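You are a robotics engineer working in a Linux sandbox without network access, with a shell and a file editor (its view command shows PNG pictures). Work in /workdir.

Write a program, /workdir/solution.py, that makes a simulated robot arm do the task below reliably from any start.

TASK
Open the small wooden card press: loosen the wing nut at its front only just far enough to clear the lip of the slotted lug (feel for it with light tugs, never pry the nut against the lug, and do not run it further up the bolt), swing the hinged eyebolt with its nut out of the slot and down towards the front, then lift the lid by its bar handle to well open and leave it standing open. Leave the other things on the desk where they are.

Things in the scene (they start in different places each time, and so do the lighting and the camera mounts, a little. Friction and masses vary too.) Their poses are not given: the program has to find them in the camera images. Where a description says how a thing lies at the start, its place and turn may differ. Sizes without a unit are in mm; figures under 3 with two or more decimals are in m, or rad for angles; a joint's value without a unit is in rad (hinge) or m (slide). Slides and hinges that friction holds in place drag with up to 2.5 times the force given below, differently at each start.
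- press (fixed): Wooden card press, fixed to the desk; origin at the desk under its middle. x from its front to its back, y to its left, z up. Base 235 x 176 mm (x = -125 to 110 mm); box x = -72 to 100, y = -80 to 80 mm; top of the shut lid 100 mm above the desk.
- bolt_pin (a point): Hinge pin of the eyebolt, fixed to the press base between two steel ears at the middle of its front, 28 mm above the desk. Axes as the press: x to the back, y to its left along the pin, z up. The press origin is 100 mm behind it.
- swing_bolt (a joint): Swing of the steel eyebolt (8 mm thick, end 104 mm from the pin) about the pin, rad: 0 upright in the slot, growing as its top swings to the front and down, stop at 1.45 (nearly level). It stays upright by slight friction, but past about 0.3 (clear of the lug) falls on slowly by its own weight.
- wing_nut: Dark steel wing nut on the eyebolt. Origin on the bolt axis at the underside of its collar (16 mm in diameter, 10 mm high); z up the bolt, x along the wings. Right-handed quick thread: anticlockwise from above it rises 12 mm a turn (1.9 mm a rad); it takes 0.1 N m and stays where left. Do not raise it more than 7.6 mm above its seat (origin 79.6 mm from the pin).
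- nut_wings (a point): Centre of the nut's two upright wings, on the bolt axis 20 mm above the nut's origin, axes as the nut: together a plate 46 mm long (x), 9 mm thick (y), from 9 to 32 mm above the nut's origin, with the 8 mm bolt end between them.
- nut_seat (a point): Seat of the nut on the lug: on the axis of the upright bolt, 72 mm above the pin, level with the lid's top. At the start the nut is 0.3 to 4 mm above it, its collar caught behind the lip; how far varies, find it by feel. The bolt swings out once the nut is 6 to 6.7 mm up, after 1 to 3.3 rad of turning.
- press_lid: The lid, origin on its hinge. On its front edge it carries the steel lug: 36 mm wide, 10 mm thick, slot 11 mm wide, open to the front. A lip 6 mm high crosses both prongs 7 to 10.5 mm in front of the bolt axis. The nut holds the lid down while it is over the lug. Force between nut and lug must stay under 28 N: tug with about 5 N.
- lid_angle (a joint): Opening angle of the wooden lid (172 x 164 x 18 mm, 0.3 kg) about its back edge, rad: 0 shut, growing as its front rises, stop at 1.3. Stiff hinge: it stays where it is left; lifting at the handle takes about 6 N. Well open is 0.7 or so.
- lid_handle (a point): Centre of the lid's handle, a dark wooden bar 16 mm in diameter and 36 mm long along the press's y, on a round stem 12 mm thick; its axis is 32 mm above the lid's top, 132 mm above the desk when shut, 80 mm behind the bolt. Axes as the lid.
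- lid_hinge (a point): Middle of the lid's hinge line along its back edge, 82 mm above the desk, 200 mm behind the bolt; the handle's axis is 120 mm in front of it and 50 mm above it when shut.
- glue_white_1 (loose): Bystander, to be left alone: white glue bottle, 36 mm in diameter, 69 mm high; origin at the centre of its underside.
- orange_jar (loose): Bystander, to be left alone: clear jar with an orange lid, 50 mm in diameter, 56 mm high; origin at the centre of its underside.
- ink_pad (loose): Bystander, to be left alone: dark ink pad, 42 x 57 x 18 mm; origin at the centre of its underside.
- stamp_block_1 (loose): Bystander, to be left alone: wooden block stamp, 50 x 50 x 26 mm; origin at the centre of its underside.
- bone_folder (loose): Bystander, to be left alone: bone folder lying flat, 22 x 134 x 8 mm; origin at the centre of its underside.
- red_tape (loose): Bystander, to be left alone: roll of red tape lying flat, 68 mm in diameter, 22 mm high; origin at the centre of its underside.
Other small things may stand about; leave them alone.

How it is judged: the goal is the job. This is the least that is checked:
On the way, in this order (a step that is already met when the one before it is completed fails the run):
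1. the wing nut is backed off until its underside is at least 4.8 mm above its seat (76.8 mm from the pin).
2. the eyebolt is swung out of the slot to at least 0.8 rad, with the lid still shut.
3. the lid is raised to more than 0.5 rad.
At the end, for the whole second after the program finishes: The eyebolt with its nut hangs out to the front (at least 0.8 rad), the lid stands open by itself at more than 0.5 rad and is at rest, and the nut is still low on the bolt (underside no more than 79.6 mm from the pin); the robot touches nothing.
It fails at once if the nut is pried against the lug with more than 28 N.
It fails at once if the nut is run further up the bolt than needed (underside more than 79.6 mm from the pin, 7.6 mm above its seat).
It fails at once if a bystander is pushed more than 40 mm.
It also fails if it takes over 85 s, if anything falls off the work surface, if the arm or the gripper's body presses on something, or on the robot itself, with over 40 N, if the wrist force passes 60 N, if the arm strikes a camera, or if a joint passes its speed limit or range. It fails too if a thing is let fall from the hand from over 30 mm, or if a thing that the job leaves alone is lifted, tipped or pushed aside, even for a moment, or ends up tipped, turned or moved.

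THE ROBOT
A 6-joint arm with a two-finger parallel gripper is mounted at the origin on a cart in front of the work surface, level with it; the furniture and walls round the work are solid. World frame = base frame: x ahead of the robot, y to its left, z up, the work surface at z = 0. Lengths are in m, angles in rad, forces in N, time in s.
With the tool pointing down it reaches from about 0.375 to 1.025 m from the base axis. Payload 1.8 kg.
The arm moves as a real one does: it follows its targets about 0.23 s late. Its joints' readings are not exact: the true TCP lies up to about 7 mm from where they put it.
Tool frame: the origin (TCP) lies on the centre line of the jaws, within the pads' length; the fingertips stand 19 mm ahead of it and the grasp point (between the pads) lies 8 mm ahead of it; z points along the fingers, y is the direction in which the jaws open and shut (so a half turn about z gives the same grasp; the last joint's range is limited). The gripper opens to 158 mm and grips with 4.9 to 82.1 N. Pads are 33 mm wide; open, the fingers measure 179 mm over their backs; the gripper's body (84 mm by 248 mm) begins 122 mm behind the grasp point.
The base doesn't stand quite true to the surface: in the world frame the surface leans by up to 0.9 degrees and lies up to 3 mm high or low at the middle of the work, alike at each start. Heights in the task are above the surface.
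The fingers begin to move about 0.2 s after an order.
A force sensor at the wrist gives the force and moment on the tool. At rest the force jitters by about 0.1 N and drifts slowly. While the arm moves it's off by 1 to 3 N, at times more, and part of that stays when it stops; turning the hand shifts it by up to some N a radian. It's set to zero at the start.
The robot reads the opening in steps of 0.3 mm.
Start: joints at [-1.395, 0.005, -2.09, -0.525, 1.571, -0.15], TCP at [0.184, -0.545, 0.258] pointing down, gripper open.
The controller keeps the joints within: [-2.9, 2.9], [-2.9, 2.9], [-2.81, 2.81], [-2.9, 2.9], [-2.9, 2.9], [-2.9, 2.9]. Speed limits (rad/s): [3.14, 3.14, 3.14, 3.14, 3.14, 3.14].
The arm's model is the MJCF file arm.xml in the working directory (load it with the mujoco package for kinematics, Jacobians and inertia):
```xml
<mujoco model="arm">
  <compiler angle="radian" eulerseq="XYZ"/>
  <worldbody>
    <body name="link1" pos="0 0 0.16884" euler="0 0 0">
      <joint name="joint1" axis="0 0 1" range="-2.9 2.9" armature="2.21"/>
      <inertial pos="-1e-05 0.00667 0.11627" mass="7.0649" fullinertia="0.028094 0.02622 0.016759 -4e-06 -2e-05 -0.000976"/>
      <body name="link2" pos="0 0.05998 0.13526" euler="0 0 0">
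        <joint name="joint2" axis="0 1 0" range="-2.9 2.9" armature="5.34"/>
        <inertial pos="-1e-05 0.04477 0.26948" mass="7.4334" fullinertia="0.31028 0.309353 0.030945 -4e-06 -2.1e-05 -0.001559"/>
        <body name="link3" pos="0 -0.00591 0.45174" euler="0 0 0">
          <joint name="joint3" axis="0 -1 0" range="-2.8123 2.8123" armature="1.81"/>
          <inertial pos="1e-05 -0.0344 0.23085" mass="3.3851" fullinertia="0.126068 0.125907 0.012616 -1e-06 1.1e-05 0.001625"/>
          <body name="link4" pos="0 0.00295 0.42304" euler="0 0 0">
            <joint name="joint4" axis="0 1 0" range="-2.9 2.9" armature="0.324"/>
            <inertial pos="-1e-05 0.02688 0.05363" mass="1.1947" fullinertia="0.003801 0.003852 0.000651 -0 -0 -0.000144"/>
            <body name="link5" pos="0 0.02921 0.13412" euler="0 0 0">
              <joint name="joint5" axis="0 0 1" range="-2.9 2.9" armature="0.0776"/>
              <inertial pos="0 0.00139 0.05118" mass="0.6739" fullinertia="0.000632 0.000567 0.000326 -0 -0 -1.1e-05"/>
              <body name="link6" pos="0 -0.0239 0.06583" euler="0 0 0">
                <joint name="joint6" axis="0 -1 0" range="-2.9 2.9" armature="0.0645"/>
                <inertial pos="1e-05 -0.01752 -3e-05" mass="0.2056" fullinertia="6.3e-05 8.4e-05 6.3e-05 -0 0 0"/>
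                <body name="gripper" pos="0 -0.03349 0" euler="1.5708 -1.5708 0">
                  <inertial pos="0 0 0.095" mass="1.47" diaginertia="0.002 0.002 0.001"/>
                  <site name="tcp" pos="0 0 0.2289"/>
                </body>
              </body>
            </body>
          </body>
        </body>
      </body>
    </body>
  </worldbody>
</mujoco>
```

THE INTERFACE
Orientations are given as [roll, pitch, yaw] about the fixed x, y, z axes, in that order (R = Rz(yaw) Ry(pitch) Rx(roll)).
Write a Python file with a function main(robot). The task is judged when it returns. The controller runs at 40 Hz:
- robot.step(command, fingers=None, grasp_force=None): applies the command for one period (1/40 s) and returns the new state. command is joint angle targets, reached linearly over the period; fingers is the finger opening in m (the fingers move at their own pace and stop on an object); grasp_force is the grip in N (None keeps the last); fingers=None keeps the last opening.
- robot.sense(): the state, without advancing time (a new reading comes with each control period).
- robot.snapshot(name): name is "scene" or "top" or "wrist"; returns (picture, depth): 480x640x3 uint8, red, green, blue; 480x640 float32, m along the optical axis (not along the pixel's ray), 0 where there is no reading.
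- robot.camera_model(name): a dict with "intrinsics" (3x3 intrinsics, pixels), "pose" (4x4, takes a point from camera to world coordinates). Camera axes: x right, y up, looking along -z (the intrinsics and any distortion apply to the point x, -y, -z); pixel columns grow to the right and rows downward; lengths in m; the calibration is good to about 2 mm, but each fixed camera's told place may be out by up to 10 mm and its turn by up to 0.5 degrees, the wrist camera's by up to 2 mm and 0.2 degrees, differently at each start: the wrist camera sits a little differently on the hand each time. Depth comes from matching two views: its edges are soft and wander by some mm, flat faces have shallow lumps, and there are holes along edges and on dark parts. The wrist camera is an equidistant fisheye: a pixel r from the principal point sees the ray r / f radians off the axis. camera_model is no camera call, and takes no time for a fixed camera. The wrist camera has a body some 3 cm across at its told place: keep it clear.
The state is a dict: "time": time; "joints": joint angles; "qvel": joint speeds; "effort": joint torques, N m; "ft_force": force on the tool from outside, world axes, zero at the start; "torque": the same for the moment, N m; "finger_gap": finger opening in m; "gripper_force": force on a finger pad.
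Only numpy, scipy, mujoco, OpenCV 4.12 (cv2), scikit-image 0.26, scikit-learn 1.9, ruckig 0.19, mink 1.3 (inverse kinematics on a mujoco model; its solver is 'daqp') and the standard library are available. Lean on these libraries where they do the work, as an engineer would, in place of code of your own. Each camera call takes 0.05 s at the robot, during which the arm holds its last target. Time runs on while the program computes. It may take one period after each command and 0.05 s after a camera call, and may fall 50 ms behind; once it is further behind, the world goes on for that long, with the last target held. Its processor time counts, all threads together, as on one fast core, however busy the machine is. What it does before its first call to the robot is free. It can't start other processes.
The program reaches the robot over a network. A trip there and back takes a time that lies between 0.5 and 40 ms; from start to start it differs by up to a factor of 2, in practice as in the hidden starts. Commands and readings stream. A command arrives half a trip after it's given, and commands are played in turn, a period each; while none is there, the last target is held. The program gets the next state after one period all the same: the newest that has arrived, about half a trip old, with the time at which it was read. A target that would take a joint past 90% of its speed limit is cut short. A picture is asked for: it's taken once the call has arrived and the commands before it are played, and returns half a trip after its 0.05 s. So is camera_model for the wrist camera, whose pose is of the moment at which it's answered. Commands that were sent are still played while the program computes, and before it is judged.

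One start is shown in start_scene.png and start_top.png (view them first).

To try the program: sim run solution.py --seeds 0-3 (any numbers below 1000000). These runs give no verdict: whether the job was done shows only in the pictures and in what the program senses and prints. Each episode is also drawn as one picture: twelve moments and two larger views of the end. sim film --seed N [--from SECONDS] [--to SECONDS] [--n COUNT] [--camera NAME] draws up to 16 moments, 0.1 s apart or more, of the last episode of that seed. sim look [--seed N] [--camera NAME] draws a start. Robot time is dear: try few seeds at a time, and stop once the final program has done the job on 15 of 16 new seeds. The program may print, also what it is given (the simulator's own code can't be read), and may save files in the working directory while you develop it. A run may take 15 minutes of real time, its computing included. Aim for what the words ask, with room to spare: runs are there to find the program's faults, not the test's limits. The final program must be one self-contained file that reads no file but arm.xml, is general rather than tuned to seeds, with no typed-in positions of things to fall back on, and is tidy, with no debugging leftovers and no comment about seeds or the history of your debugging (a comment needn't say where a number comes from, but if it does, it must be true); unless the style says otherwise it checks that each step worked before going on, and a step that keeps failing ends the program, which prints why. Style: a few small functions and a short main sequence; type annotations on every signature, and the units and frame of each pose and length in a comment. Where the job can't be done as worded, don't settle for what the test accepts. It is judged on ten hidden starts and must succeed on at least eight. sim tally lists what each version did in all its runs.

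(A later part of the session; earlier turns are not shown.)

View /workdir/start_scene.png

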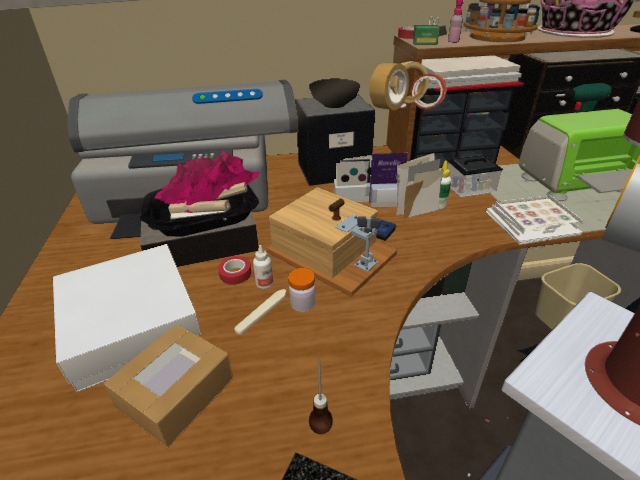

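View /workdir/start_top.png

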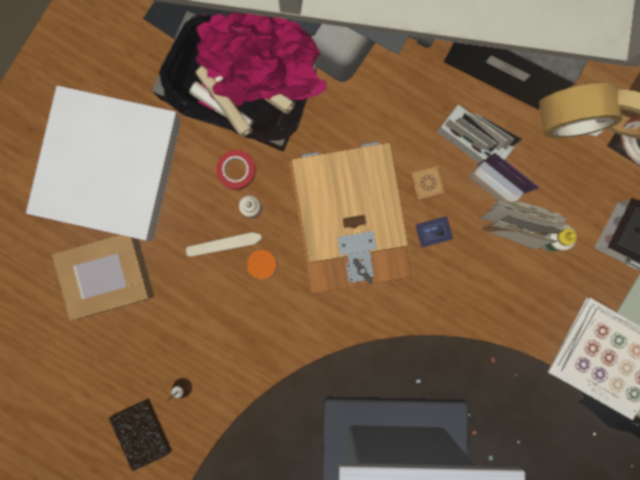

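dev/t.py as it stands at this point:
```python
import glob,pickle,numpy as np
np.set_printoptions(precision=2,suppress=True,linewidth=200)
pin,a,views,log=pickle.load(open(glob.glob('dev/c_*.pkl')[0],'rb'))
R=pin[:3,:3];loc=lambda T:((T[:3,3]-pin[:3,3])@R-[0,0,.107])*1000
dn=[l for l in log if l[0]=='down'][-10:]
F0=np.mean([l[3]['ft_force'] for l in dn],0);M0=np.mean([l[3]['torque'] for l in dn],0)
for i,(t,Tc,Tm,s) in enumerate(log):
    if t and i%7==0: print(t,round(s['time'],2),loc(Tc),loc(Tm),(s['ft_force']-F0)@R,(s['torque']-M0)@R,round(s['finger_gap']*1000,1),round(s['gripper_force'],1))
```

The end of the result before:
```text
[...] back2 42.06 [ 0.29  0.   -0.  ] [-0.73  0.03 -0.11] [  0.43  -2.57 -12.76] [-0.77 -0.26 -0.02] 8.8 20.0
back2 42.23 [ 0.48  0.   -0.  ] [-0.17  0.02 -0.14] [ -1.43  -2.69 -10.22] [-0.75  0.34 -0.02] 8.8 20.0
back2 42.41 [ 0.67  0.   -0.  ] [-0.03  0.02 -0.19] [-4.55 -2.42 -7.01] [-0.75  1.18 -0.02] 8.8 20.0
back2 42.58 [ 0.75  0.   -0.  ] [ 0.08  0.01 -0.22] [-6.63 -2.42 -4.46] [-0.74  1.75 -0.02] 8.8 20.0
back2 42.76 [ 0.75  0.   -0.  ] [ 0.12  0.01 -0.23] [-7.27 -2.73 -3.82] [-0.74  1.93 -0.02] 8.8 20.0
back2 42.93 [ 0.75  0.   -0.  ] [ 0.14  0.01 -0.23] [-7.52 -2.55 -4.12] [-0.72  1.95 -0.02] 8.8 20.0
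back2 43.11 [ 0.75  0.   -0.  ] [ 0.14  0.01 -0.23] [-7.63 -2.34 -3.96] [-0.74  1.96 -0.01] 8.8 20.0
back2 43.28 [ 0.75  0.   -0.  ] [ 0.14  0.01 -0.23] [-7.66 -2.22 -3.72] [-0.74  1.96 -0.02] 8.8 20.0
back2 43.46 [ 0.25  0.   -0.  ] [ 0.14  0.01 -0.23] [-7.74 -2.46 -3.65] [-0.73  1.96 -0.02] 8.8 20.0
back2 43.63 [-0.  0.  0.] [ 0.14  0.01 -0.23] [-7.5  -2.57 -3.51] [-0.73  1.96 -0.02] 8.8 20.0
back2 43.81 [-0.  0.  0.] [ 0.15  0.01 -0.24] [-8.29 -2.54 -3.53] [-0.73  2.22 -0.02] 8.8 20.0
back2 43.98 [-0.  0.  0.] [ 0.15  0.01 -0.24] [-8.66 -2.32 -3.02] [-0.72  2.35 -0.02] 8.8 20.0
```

```bash
cd /workdir; cat > dev/t.py <<'E'
exec(open('dev/base.py').read())
import glob,pickle
np.set_printoptions(precision=2,suppress=True,linewidth=220,floatmode='fixed')
pin,a,views,log=pickle.load(open(glob.glob('dev/c_*.pkl')[0],'rb'))
class R0:
    def sense(s): return log[0][3]
arm=Arm(R0())
R=pin[:3,:3]
dn=[l for l in log if l[0]=='down'][-10:]
F0=np.mean([l[3]['ft_force'] for l in dn],0);M0=np.mean([l[3]['torque'] for l in dn],0);E0=np.mean([l[3]['effort'] for l in dn],0)
q0=arm.ik(dn[0][1],dn[0][3]['joints']);print(q0)
m=arm.config.model;d=arm.config.data
for i,(t,Tc,Tm,s) in enumerate(log):
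    if t and i%14==0:
        qc=arm.ik(Tc,s['joints']);jp=np.zeros((3,6));jr=jp.copy();mujoco.mj_jacSite(m,d,jp,jr,0)
        print(t[:5].ljust(5),'%.1f'%s['time'],'cmd',(qc-q0)[:5]*1000,'meas',(s['joints']-q0)[:5]*1000,'eff',(s['effort']-E0)[:5],'JF',(jp.T@(s['ft_force']-F0))[:5])
E
python3 dev/t.py
```

```text
[ 0.12 -0.03 -2.51 -0.92  1.58  2.01]
down  9.9 cmd [-0.00  0.00 -0.00 -0.00 -0.00] meas [  0.99 -13.13   7.06  18.41   0.19] eff [ 0.16 -2.87  0.80 -0.01  0.28] JF [-0.14 -0.02  0.13 -0.06 -0.08]
down  10.2 cmd [ 0.00 -0.00 -0.00  0.00  0.00] meas [ 0.07 -0.88  0.63  0.73  0.20] eff [ 0.00 -0.10  0.11  0.03  0.10] JF [ 0.01 -0.14  0.14 -0.06  0.01]
down  10.6 cmd [ 0.00 -0.00  0.00  0.00  0.00] meas [ 0.03 -0.17  0.08 -0.01  0.20] eff [-0.03  0.02  0.03  0.00  0.06] JF [-0.06  0.05 -0.04  0.02 -0.03]
grip  10.9 cmd [-0.00  0.00 -0.00 -0.00 -0.00] meas [ 0.00 -0.02  0.02 -0.02  0.20] eff [ 0.00  0.02  0.00  0.02 -0.03] JF [-0.05 -0.04  0.13 -0.06 -0.02]
grip  11.3 cmd [-0.00 -0.00 -0.00  0.00 -0.00] meas [ 0.07 -0.14 -0.10  0.08  0.23] eff [ 0.03  0.28 -0.06  0.06 -0.23] JF [ 0.16 -0.59  0.01  0.02  0.03]
grip  11.6 cmd [-0.00 -0.00 -0.00  0.00 -0.00] meas [ 0.03 -0.11 -0.07  0.12  0.28] eff [-0.02  0.91  0.00  0.01 -0.39] JF [ 0.17 -0.59 -0.26  0.14  0.00]
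grip  12.0 cmd [-0.00 -0.00 -0.00  0.00 -0.00] meas [ 0.04 -0.11 -0.07  0.11  0.27] eff [-0.02  1.49 -0.04  0.03 -0.52] JF [ 0.13 -0.62 -0.13  0.08 -0.01]
fwd   12.3 cmd [-0.11 -0.92 -3.22 -5.30  0.13] meas [ 0.06 -0.19 -0.94 -1.67  0.23] eff [-0.22 -0.23 -0.06 -0.00 -0.56] JF [ 0.20 -0.85  0.10 -0.02  0.03]
fwd   12.7 cmd [ -0.25  -1.96  -6.97 -11.51   0.28] meas [ 0.05 -0.41 -3.97 -7.89  0.21] eff [-0.92 -6.72 -0.99  0.32 -0.62] JF [ 0.22 -2.10  0.94 -0.39 -0.00]
fwd   13.0 cmd [ -0.38  -2.96 -10.73 -17.75   0.44] meas [  0.07  -0.63  -7.25 -14.64   0.15] eff [ -1.35 -12.30  -1.78   0.58  -0.54] JF [ 0.20 -3.24  1.83 -0.78 -0.05]
fwd   13.4 cmd [ -0.52  -3.94 -14.48 -24.02   0.59] meas [  0.09  -0.82 -10.51 -21.42   0.09] eff [ -1.68 -16.13  -2.26   0.79  -0.40] JF [ 0.30 -4.23  2.60 -1.13 -0.02]
fwd   13.7 cmd [ -0.65  -4.88 -18.22 -30.33   0.75] meas [  0.11  -0.99 -13.78 -28.25   0.01] eff [ -1.96 -19.77  -2.81   0.97  -0.37] JF [ 0.36 -4.97  3.03 -1.34 -0.02]
fwd   14.1 cmd [ -0.79  -5.79 -21.97 -36.66   0.91] meas [  0.09  -1.08 -17.05 -35.19   0.04] eff [ -0.89 -23.41  -3.38   1.19  -0.35] JF [ 0.42 -5.37  3.58 -1.60  0.04]
fwd   14.4 cmd [ -0.93  -6.67 -25.71 -43.02   1.07] meas [ -0.72  -2.05 -20.79 -41.54   1.04] eff [ -0.54 -21.69  -3.34   1.18  -0.28] JF [ 0.67 -4.53  3.31 -1.49  0.27]
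fwd   14.8 cmd [ -1.07  -7.52 -29.45 -49.40   1.22] meas [ -0.86  -2.93 -24.54 -47.91   1.16] eff [ -0.57 -21.62  -3.33   1.23  -0.22] JF [ 0.76 -4.58  3.44 -1.57  0.34]
fwd   15.1 cmd [ -1.20  -8.33 -33.19 -55.82   1.38] meas [ -0.96  -3.78 -28.28 -54.31   1.27] eff [ -0.59 -21.45  -3.36   1.18  -0.14] JF [ 0.53 -4.51  3.31 -1.52  0.19]
fwd   15.5 cmd [ -1.34  -9.11 -36.92 -62.27   1.55] meas [ -1.07  -4.59 -32.02 -60.73   1.37] eff [ -0.64 -21.45  -3.37   1.20  -0.04] JF [ 0.60 -4.60  3.40 -1.58  0.23]
fwd   15.8 cmd [ -1.48  -9.86 -40.65 -68.75   1.71] meas [ -1.19  -5.38 -35.76 -67.19   1.47] eff [ -0.64 -21.38  -3.42   1.20  -0.00] JF [ 0.78 -4.53  3.37 -1.57  0.35]
fwd   16.2 cmd [ -1.63 -10.57 -44.38 -75.26   1.87] meas [ -1.32  -6.08 -39.46 -73.73   1.61] eff [ -0.68 -21.43  -3.46   1.27   0.09] JF [ 0.74 -4.30  3.17 -1.49  0.33]
fwd   16.5 cmd [ -1.77 -11.24 -48.10 -81.81   2.03] meas [ -1.46  -6.68 -43.09 -80.37   1.80] eff [ -0.60 -21.58  -3.57   1.24   0.13] JF [ 0.61 -4.00  3.22 -1.52  0.29]
fwd   16.9 cmd [ -1.91 -11.88 -51.83 -88.39   2.20] meas [ -1.65  -7.13 -46.65 -87.11   2.01] eff [ -0.60 -22.06  -3.80   1.31   0.22] JF [ 0.65 -3.52  3.43 -1.61  0.40]
fwd   17.2 cmd [ -1.98 -12.18 -53.69 -91.70   2.28] meas [ -1.84  -7.53 -50.05 -93.62   2.23] eff [ -0.54 -22.45  -3.94   1.47   0.27] JF [ 0.73 -3.11  3.61 -1.68  0.53]
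fwd   17.6 cmd [ -1.99 -12.18 -53.69 -91.70   2.28] meas [ -1.89  -7.60 -50.81 -95.12   2.28] eff [ -0.50 -22.55  -4.01   1.39   0.23] JF [ 0.56 -2.97  3.60 -1.67  0.44]
fwd   17.9 cmd [ -1.53 -10.09 -41.80 -70.75   1.76] meas [ -1.89  -7.60 -50.85 -95.19   2.28] eff [ -0.52 -22.58  -4.02   1.41   0.28] JF [ 0.56 -3.08  3.81 -1.75  0.45]
fwd   18.3 cmd [ 0.00 -0.04 -0.00  0.03 -0.00] meas [ -1.88  -5.07 -20.78 -35.42   2.50] eff [ 4.22  2.23  9.55  6.04 -0.66] JF [ 0.74 -1.99  2.11 -0.92  0.49]
fwd   18.6 cmd [ 0.00 -0.04 -0.00  0.03 -0.00] meas [-1.71 -0.53 -1.84 -2.79  2.35] eff [ 9.06  1.39 11.02  6.19 -1.58] JF [ 1.17 -1.49  1.27 -0.55  0.71]
back  19.0 cmd [ 0.11  0.85  2.95  4.85 -0.12] meas [-1.45 -0.01  0.36  1.20  1.83] eff [13.80  2.10 11.57  6.03 -1.92] JF [ 1.59 -2.10  1.17 -0.47  0.89]
back  19.3 cmd [ 0.24  1.97  6.71 10.99 -0.27] meas [-1.32  0.76  3.70  7.35  1.60] eff [14.99  2.90 11.92  5.94 -2.00] JF [ 1.86 -3.16  1.00 -0.34  0.91]
back  19.7 cmd [ 0.25  2.05  6.98 11.42 -0.28] meas [-1.27  1.29  6.13 11.89  1.53] eff [15.17  3.31 12.07  5.77 -2.03] JF [ 2.09 -3.67  0.60 -0.14  0.94]
back  20.0 cmd [ 0.25  2.05  6.98 11.42 -0.28] meas [-1.26  1.32  6.34 12.30  1.53] eff [15.20  3.38 12.09  5.79 -1.95] JF [ 2.25 -3.62  0.63 -0.15  1.05]
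back  20.4 cmd [ 0.03  0.22  0.78  1.27 -0.03] meas [-1.26  1.32  6.35 12.32  1.52] eff [14.97  1.00  8.87  4.49 -2.04] JF [ 2.24 -3.54  0.39 -0.07  1.03]
back  20.7 cmd [-0.00 -0.00 -0.00  0.00 -0.00] meas [-1.23  1.34  6.09 11.68  1.47] eff [14.65 -4.52 -0.55 -0.05 -1.93] JF [ 2.18 -3.40  0.08  0.08  0.97]
left  21.1 cmd [ 0.17  0.03  0.02 -0.00 -0.00] meas [-1.24  1.31  5.62 10.69  1.47] eff [14.66 -4.72 -0.05 -0.09 -1.93] JF [ 2.26 -3.84  0.26  0.00  0.99]
left  21.4 cmd [ 0.95  0.15  0.14 -0.01 -0.01] meas [-1.23  1.31  5.61 10.66  1.47] eff [16.03 -4.30  0.02 -0.09 -1.94] JF [ 2.25 -3.65  0.16  0.04  0.99]
left  21.8 cmd [ 1.73  0.27  0.26 -0.02 -0.02] meas [-0.97  1.34  5.63 10.64  1.14] eff [15.59 -3.89  0.29 -0.09 -1.88] JF [ 2.22 -3.79  0.32 -0.03  0.97]
left  22.1 cmd [ 2.51  0.34  0.37  0.01 -0.02] meas [-0.03  1.40  5.68 10.53 -0.07] eff [15.99 -3.40  0.47 -0.11 -1.75] JF [ 1.83 -3.27  0.33 -0.05  0.79]
left  22.5 cmd [ 3.29  0.46  0.48  0.01 -0.04] meas [ 0.58  1.43  5.71 10.47 -0.85] eff [16.20 -2.98  0.68 -0.12 -1.68] JF [ 1.44 -3.15  0.52 -0.14  0.59]
left  22.8 cmd [ 4.07  0.59  0.60 -0.00 -0.05] meas [ 1.18  1.48  5.74 10.40 -1.63] eff [16.30 -2.42  0.90 -0.11 -1.53] JF [ 1.38 -2.94  0.62 -0.19  0.59]
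left  23.2 cmd [ 4.86  0.71  0.72 -0.01 -0.06] meas [ 1.79  1.52  5.78 10.34 -2.40] eff [16.56 -1.93  1.16 -0.13 -1.40] JF [ 1.03 -2.79  0.73 -0.25  0.39]
left  23.5 cmd [ 5.65  0.88  0.85 -0.06 -0.08] meas [ 2.39  1.56  5.81 10.27 -3.18] eff [16.81 -1.50  1.31 -0.14 -1.27] JF [ 0.94 -2.53  0.72 -0.26  0.37]
left  23.9 cmd [ 6.43  1.00  0.97 -0.07 -0.09] meas [ 2.99  1.60  5.85 10.20 -3.95] eff [16.99 -1.00  1.62 -0.12 -1.18] JF [ 0.81 -2.25  0.59 -0.20  0.31]
left  24.2 cmd [ 7.21  1.12  1.09 -0.07 -0.10] meas [ 4.48  1.68  4.12  6.06 -5.87] eff [17.54 -2.09  0.24 -0.10 -0.07] JF [ 0.21 -2.03 -0.24  0.18 -0.15]
left  24.6 cmd [ 8.00  1.25  1.20 -0.08 -0.11] meas [ 6.04  1.65  2.37  2.08 -7.67] eff [18.57 -3.29  0.07 -0.01  1.31] JF [-0.81 -1.96  0.00  0.06 -0.76]
left  24.9 cmd [ 8.78  1.37  1.33 -0.09 -0.12] meas [ 6.76  1.71  2.33  1.82 -8.52] eff [19.10 -3.11 -0.16 -0.14  1.54] JF [-1.36 -1.63 -0.12  0.11 -1.08]
left  25.3 cmd [ 9.56  1.50  1.45 -0.10 -0.14] meas [ 7.32  1.76  2.37  1.77 -9.22] eff [19.43 -2.62  0.06 -0.15  1.60] JF [-1.70 -1.56  0.13 -0.01 -1.25]
left  25.6 cmd [10.34  1.63  1.57 -0.11 -0.15] meas [ 7.87  1.79  2.39  1.71 -9.91] eff [19.69 -2.17  0.29 -0.10  1.51] JF [-1.80 -1.36  0.15 -0.03 -1.29]
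left  26.0 cmd [10.96  1.73  1.67 -0.11 -0.16] meas [  8.42   1.83   2.42   1.65 -10.59] eff [19.97 -1.60  0.52 -0.14  1.55] JF [-2.13 -1.00  0.03  0.02 -1.47]
left  26.3 cmd [10.96  1.73  1.67 -0.11 -0.16] meas [  8.65   1.85   2.44   1.63 -10.88] eff [20.05 -1.47  0.58 -0.14  1.52] JF [-2.31 -0.97  0.12 -0.03 -1.57]
left  26.7 cmd [10.96  1.73  1.67 -0.11 -0.16] meas [  8.66   1.84   2.44   1.63 -10.89] eff [20.04 -1.54  0.56 -0.07  1.56] JF [-2.37 -0.99  0.27 -0.09 -1.59]
left  27.0 cmd [ 0.00 -0.00 -0.00 -0.00 -0.00] meas [  8.65   1.85   2.44   1.63 -10.88] eff [ 2.60 -6.05 -1.35 -0.06  1.61] JF [-2.21 -1.09  0.29 -0.10 -1.51]
left  27.4 cmd [ 0.00 -0.00 -0.00 -0.00 -0.00] meas [ 5.39  1.47  1.34  0.26 -6.56] eff [  1.63 -10.12  -0.97   0.34   1.92] JF [-1.59 -2.97  1.07 -0.41 -1.25]
right 27.7 cmd [-0.39 -0.06 -0.06  0.00  0.01] meas [ 5.04  1.43  1.29  0.26 -6.10] eff [  1.40 -10.24  -0.93   0.36   1.82] JF [-1.41 -3.07  1.11 -0.42 -1.14]
right 28.1 cmd [-1.17 -0.18 -0.17  0.01  0.02] meas [ 4.54  1.39  1.23  0.26 -5.46] eff [  1.22 -10.62  -0.96   0.40   1.77] JF [-1.17 -3.34  1.17 -0.44 -1.02]
right 28.4 cmd [-1.96 -0.30 -0.29  0.02  0.03] meas [ 3.93  1.34  1.16  0.25 -4.68] eff [  1.04 -11.08  -1.07   0.38   1.65] JF [-1.05 -3.59  1.27 -0.48 -0.96]
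right 28.8 cmd [-2.74 -0.41 -0.40  0.03  0.04] meas [ 3.32  1.28  1.08  0.25 -3.89] eff [  0.86 -11.52  -1.04   0.35   1.53] JF [-0.83 -3.80  1.15 -0.42 -0.86]
right 29.1 cmd [-3.53 -0.53 -0.51  0.04  0.05] meas [ 2.71  1.23  1.00  0.25 -3.10] eff [  0.64 -12.00  -1.08   0.38   1.42] JF [-0.60 -4.13  1.29 -0.47 -0.74]
right 29.5 cmd [-4.31 -0.65 -0.62  0.04  0.06] meas [ 2.10  1.18  0.92  0.25 -2.32] eff [  0.41 -12.48  -1.13   0.38   1.27] JF [-0.42 -4.51  1.50 -0.56 -0.65]
right 29.8 cmd [-5.09 -0.77 -0.75  0.05  0.07] meas [ 1.49  1.12  0.85  0.24 -1.53] eff [  0.21 -12.91  -1.21   0.39   1.18] JF [-0.15 -4.69  1.31 -0.46 -0.52]
right 30.2 cmd [-5.87 -0.89 -0.86  0.06  0.08] meas [ 0.88  1.07  0.77  0.24 -0.74] eff [  0.03 -13.37  -1.25   0.35   1.09] JF [ 0.03 -4.89  1.30 -0.45 -0.43]
right 30.5 cmd [-6.65 -1.00 -0.97  0.07  0.09] meas [0.28 1.01 0.69 0.24 0.05] eff [ -0.17 -13.82  -1.23   0.42   0.95] JF [ 0.14 -5.23  1.59 -0.57 -0.37]
right 30.9 cmd [-7.44 -1.11 -1.08  0.08  0.10] meas [-0.33  0.97  0.62  0.24  0.83] eff [ -0.42 -14.25  -1.28   0.35   0.85] JF [ 0.46 -5.59  1.70 -0.61 -0.20]
right 31.2 cmd [-8.22 -1.23 -1.19  0.09  0.11] meas [-0.94  0.91  0.54  0.24  1.62] eff [ -0.58 -14.67  -1.31   0.44   0.75] JF [ 0.72 -5.77  1.66 -0.59 -0.06]
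right 31.6 cmd [-9.01 -1.33 -1.28  0.09  0.13] meas [-1.55  0.87  0.46  0.24  2.43] eff [ -0.79 -15.13  -1.32   0.38   0.64] JF [ 0.79 -6.19  1.92 -0.70 -0.03]
right 31.9 cmd [-9.79 -1.44 -1.39  0.10  0.14] meas [-2.16  0.81  0.38  0.24  3.21] eff [ -1.01 -15.58  -1.38   0.41   0.52] JF [ 1.16 -6.36  1.82 -0.65  0.17]
right 32.3 cmd [-10.58  -1.56  -1.50   0.11   0.15] meas [-2.76  0.76  0.30  0.24  4.01] eff [ -1.20 -16.03  -1.39   0.36   0.46] JF [ 1.30 -6.46  1.57 -0.53  0.21]
right 32.6 cmd [-11.25  -1.65  -1.59   0.12   0.16] meas [-3.37  0.71  0.23  0.24  4.79] eff [ -1.40 -16.45  -1.44   0.49   0.31] JF [ 1.49 -6.86  1.76 -0.60  0.31]
right 33.0 cmd [-11.25  -1.65  -1.59   0.12   0.16] meas [-3.66  0.69  0.19  0.25  5.17] eff [ -1.50 -16.54  -1.47   0.41   0.24] JF [ 1.61 -6.91  1.69 -0.57  0.37]
right 33.3 cmd [-11.25  -1.65  -1.59   0.12   0.16] meas [-3.67  0.69  0.19  0.24  5.19] eff [ -1.54 -16.56  -1.46   0.39   0.24] JF [ 1.45 -7.02  1.85 -0.64  0.27]
right 33.7 cmd [ 0.00 -0.00 -0.00 -0.00  0.00] meas [-3.67  0.69  0.19  0.24  5.19] eff [ 14.00 -12.92   0.07   0.38   0.24] JF [ 1.64 -7.01  1.84 -0.64  0.39]
right 34.0 cmd [-0.00 -0.00 -0.00 -0.01  0.00] meas [-1.80  0.80  0.30  0.05  2.84] eff [ 16.90 -10.19   1.54   0.38   0.23] JF [ 0.65 -6.29  1.94 -0.70 -0.13]
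turn  34.4 cmd [-0.00 -0.00 -0.00 -0.00  0.00] meas [-1.65  0.82  0.30  0.03  2.66] eff [ 17.06 -10.09   1.50   0.35   0.14] JF [ 0.64 -6.28  1.94 -0.70 -0.13]
turn  34.7 cmd [-0.00 -0.00 -0.00 -0.00  0.00] meas [-1.65  0.82  0.31  0.03  2.65] eff [ 17.07 -10.16   1.54   0.41   0.24] JF [ 0.53 -6.30  1.91 -0.69 -0.21]
open  35.1 cmd [-0.00 -0.00 -0.00 -0.00  0.00] meas [-1.65  0.82  0.30  0.03  2.65] eff [ 17.07 -10.07   1.53   0.38   0.22] JF [ 0.62 -6.24  1.99 -0.73 -0.14]
open  35.4 cmd [-0.01 -0.00 -0.00 -0.00  0.00] meas [-1.45  1.92  0.20  0.21  4.68] eff [ 17.12 -13.73   2.23   0.11  -0.35] JF [ 0.94 -0.73  1.49 -0.67  0.69]
open  35.8 cmd [-0.00 -0.00 -0.00  0.00  0.00] meas [-0.30  1.98 -0.17  0.44  1.15] eff [ 17.78 -24.91   2.26   0.15  -0.83] JF [-0.12 -0.23  0.39 -0.18 -0.06]
grip2 36.1 cmd [-0.00 -0.00 -0.00  0.00  0.00] meas [ 0.06  0.59 -0.35  0.57  0.30] eff [ 17.70 -26.50   2.27   0.09  -0.94] JF [-0.19  0.02 -0.12  0.06 -0.13]
grip2 36.5 cmd [ 0.00 -0.00 -0.00 -0.00 -0.00] meas [ 0.04  0.03 -0.37  0.50 -0.34] eff [ 17.73 -26.56   2.28   0.11  -0.78] JF [-0.17  0.17  0.10 -0.05 -0.08]
grip2 36.8 cmd [ 0.00 -0.00 -0.00 -0.00 -0.00] meas [ 0.04  0.04 -0.35  0.50 -0.35] eff [ 17.69 -26.84   2.31   0.04  -0.78] JF [-0.16  0.15  0.06 -0.03 -0.08]
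fwd2  37.2 cmd [-0.05 -0.39 -1.34 -2.21  0.05] meas [ 0.04  0.04 -0.35  0.50 -0.35] eff [ 17.71 -27.10   2.01  -0.03  -0.78] JF [-0.10  0.11  0.02 -0.01 -0.05]
fwd2  37.5 cmd [-0.18 -1.44 -5.10 -8.40  0.21] meas [ 0.05 -0.57 -2.68 -3.59 -0.38] eff [ 17.20 -27.45   0.86  -0.38  -0.53] JF [-0.27  1.12 -0.91  0.39 -0.15]
fwd2  37.9 cmd [ -0.31  -2.47  -8.85 -14.62   0.36] meas [ 0.03 -1.68 -6.54 -9.96 -0.40] eff [ 16.35 -27.97   1.16  -0.60  -0.13] JF [-0.11  1.57 -1.27  0.56 -0.03]
fwd2  38.2 cmd [ -0.45  -3.46 -12.60 -20.88   0.52] meas [  0.03  -2.68 -10.28 -16.27  -0.44] eff [ 15.13 -28.19   1.45  -0.82   0.33] JF [-0.24  1.93 -1.66  0.73 -0.12]
fwd2  38.6 cmd [ -0.58  -4.42 -16.35 -27.16   0.67] meas [ -0.02  -3.66 -14.02 -22.56  -0.37] eff [ 13.53 -28.51   1.75  -0.90   0.75] JF [-0.14  2.29 -2.03  0.90 -0.05]
fwd2  38.9 cmd [ -0.72  -5.35 -20.09 -33.47   0.83] meas [ -0.10  -4.62 -17.76 -28.86  -0.21] eff [ 11.76 -28.72   2.00  -1.09   0.92] JF [-0.45  2.58 -2.34  1.05 -0.26]
fwd2  39.3 cmd [ -0.86  -6.25 -23.84 -39.81   0.98] meas [ -0.21  -5.49 -21.45 -35.26  -0.03] eff [  9.92 -29.15   2.20  -1.23   1.14] JF [-0.66  2.98 -2.50  1.13 -0.36]
fwd2  39.6 cmd [ -1.00  -7.11 -27.58 -46.18   1.14] meas [ -0.34  -6.33 -25.12 -41.70   0.17] eff [  7.92 -29.73   2.31  -1.31   1.26] JF [-1.11  3.70 -2.74  1.24 -0.59]
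fwd2  40.0 cmd [ -1.13  -7.95 -31.32 -52.59   1.30] meas [ -0.47  -7.11 -28.77 -48.22   0.42] eff [  6.00 -30.53   2.25  -1.31   1.41] JF [-1.57  4.71 -2.93  1.34 -0.78]
fwd2  40.3 cmd [ -1.20  -8.34 -33.18 -55.81   1.38] meas [ -0.55  -7.76 -32.21 -54.52   0.54] eff [  5.34 -31.07   2.14  -1.23   1.42] JF [-1.65  5.28 -2.67  1.24 -0.73]
fwd2  40.7 cmd [ -1.20  -8.34 -33.18 -55.81   1.38] meas [ -0.57  -7.86 -32.97 -55.98   0.55] eff [  5.35 -31.19   2.10  -1.23   1.49] JF [-1.79  5.52 -2.84  1.32 -0.81]
fwd2  41.0 cmd [ -0.93  -6.72 -25.83 -43.19   1.07] meas [ -0.57  -7.87 -33.01 -56.05   0.55] eff [  5.36 -31.19   2.04  -1.26   1.49] JF [-1.66  5.44 -2.66  1.20 -0.71]
fwd2  41.4 cmd [ 0.00 -0.01 -0.00  0.01 -0.00] meas [ -0.61  -7.28 -18.20 -24.96   0.80] eff [ 7.79 -5.81 16.41  3.71  1.05] JF [-1.80  7.88 -4.73  1.96 -0.75]
fwd2  41.7 cmd [ 0.01 -0.03 -0.01  0.03 -0.00] meas [-0.50 -5.77 -9.41 -8.29  0.74] eff [ 7.91 -6.12 17.56  3.82  0.89] JF [-1.52  7.11 -5.27  2.24 -0.73]
back2 42.1 cmd [ 0.11  0.85  2.95  4.85 -0.12] meas [-0.37 -1.40 -1.58  0.06  0.59] eff [ 9.19 -5.29 18.13  3.47  0.53] JF [-1.18  5.64 -5.51  2.39 -0.73]
back2 42.4 cmd [ 0.24  1.97  6.71 10.99 -0.27] meas [-0.23  0.71  3.48  7.32  0.41] eff [10.61 -3.83 18.85  3.03  0.16] JF [-0.78  3.91 -5.97  2.67 -0.75]
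back2 42.8 cmd [ 0.26  2.22  7.52 12.29 -0.30] meas [-0.14  1.43  6.41 12.67  0.29] eff [10.93 -3.16 19.17  2.82 -0.01] JF [-0.74  2.94 -6.20  2.81 -0.87]
back2 43.1 cmd [ 0.26  2.22  7.52 12.29 -0.30] meas [-0.14  1.49  6.74 13.29  0.29] eff [10.91 -3.09 19.20  2.82  0.10] JF [-0.54  3.07 -6.50  2.95 -0.76]
back2 43.5 cmd [ 0.09  0.70  2.50  4.14 -0.10] meas [-0.14  1.49  6.76 13.32  0.29] eff [10.87 -4.25 17.64  2.22  0.03] JF [-0.58  2.94 -6.42  2.92 -0.80]
back2 43.8 cmd [-0.00 -0.00 -0.00  0.00 -0.00] meas [-0.12  1.53  6.52 12.72  0.25] eff [ 10.39 -11.37   5.95  -3.17   0.17] JF [-0.58  2.98 -6.71  3.05 -0.83]
```

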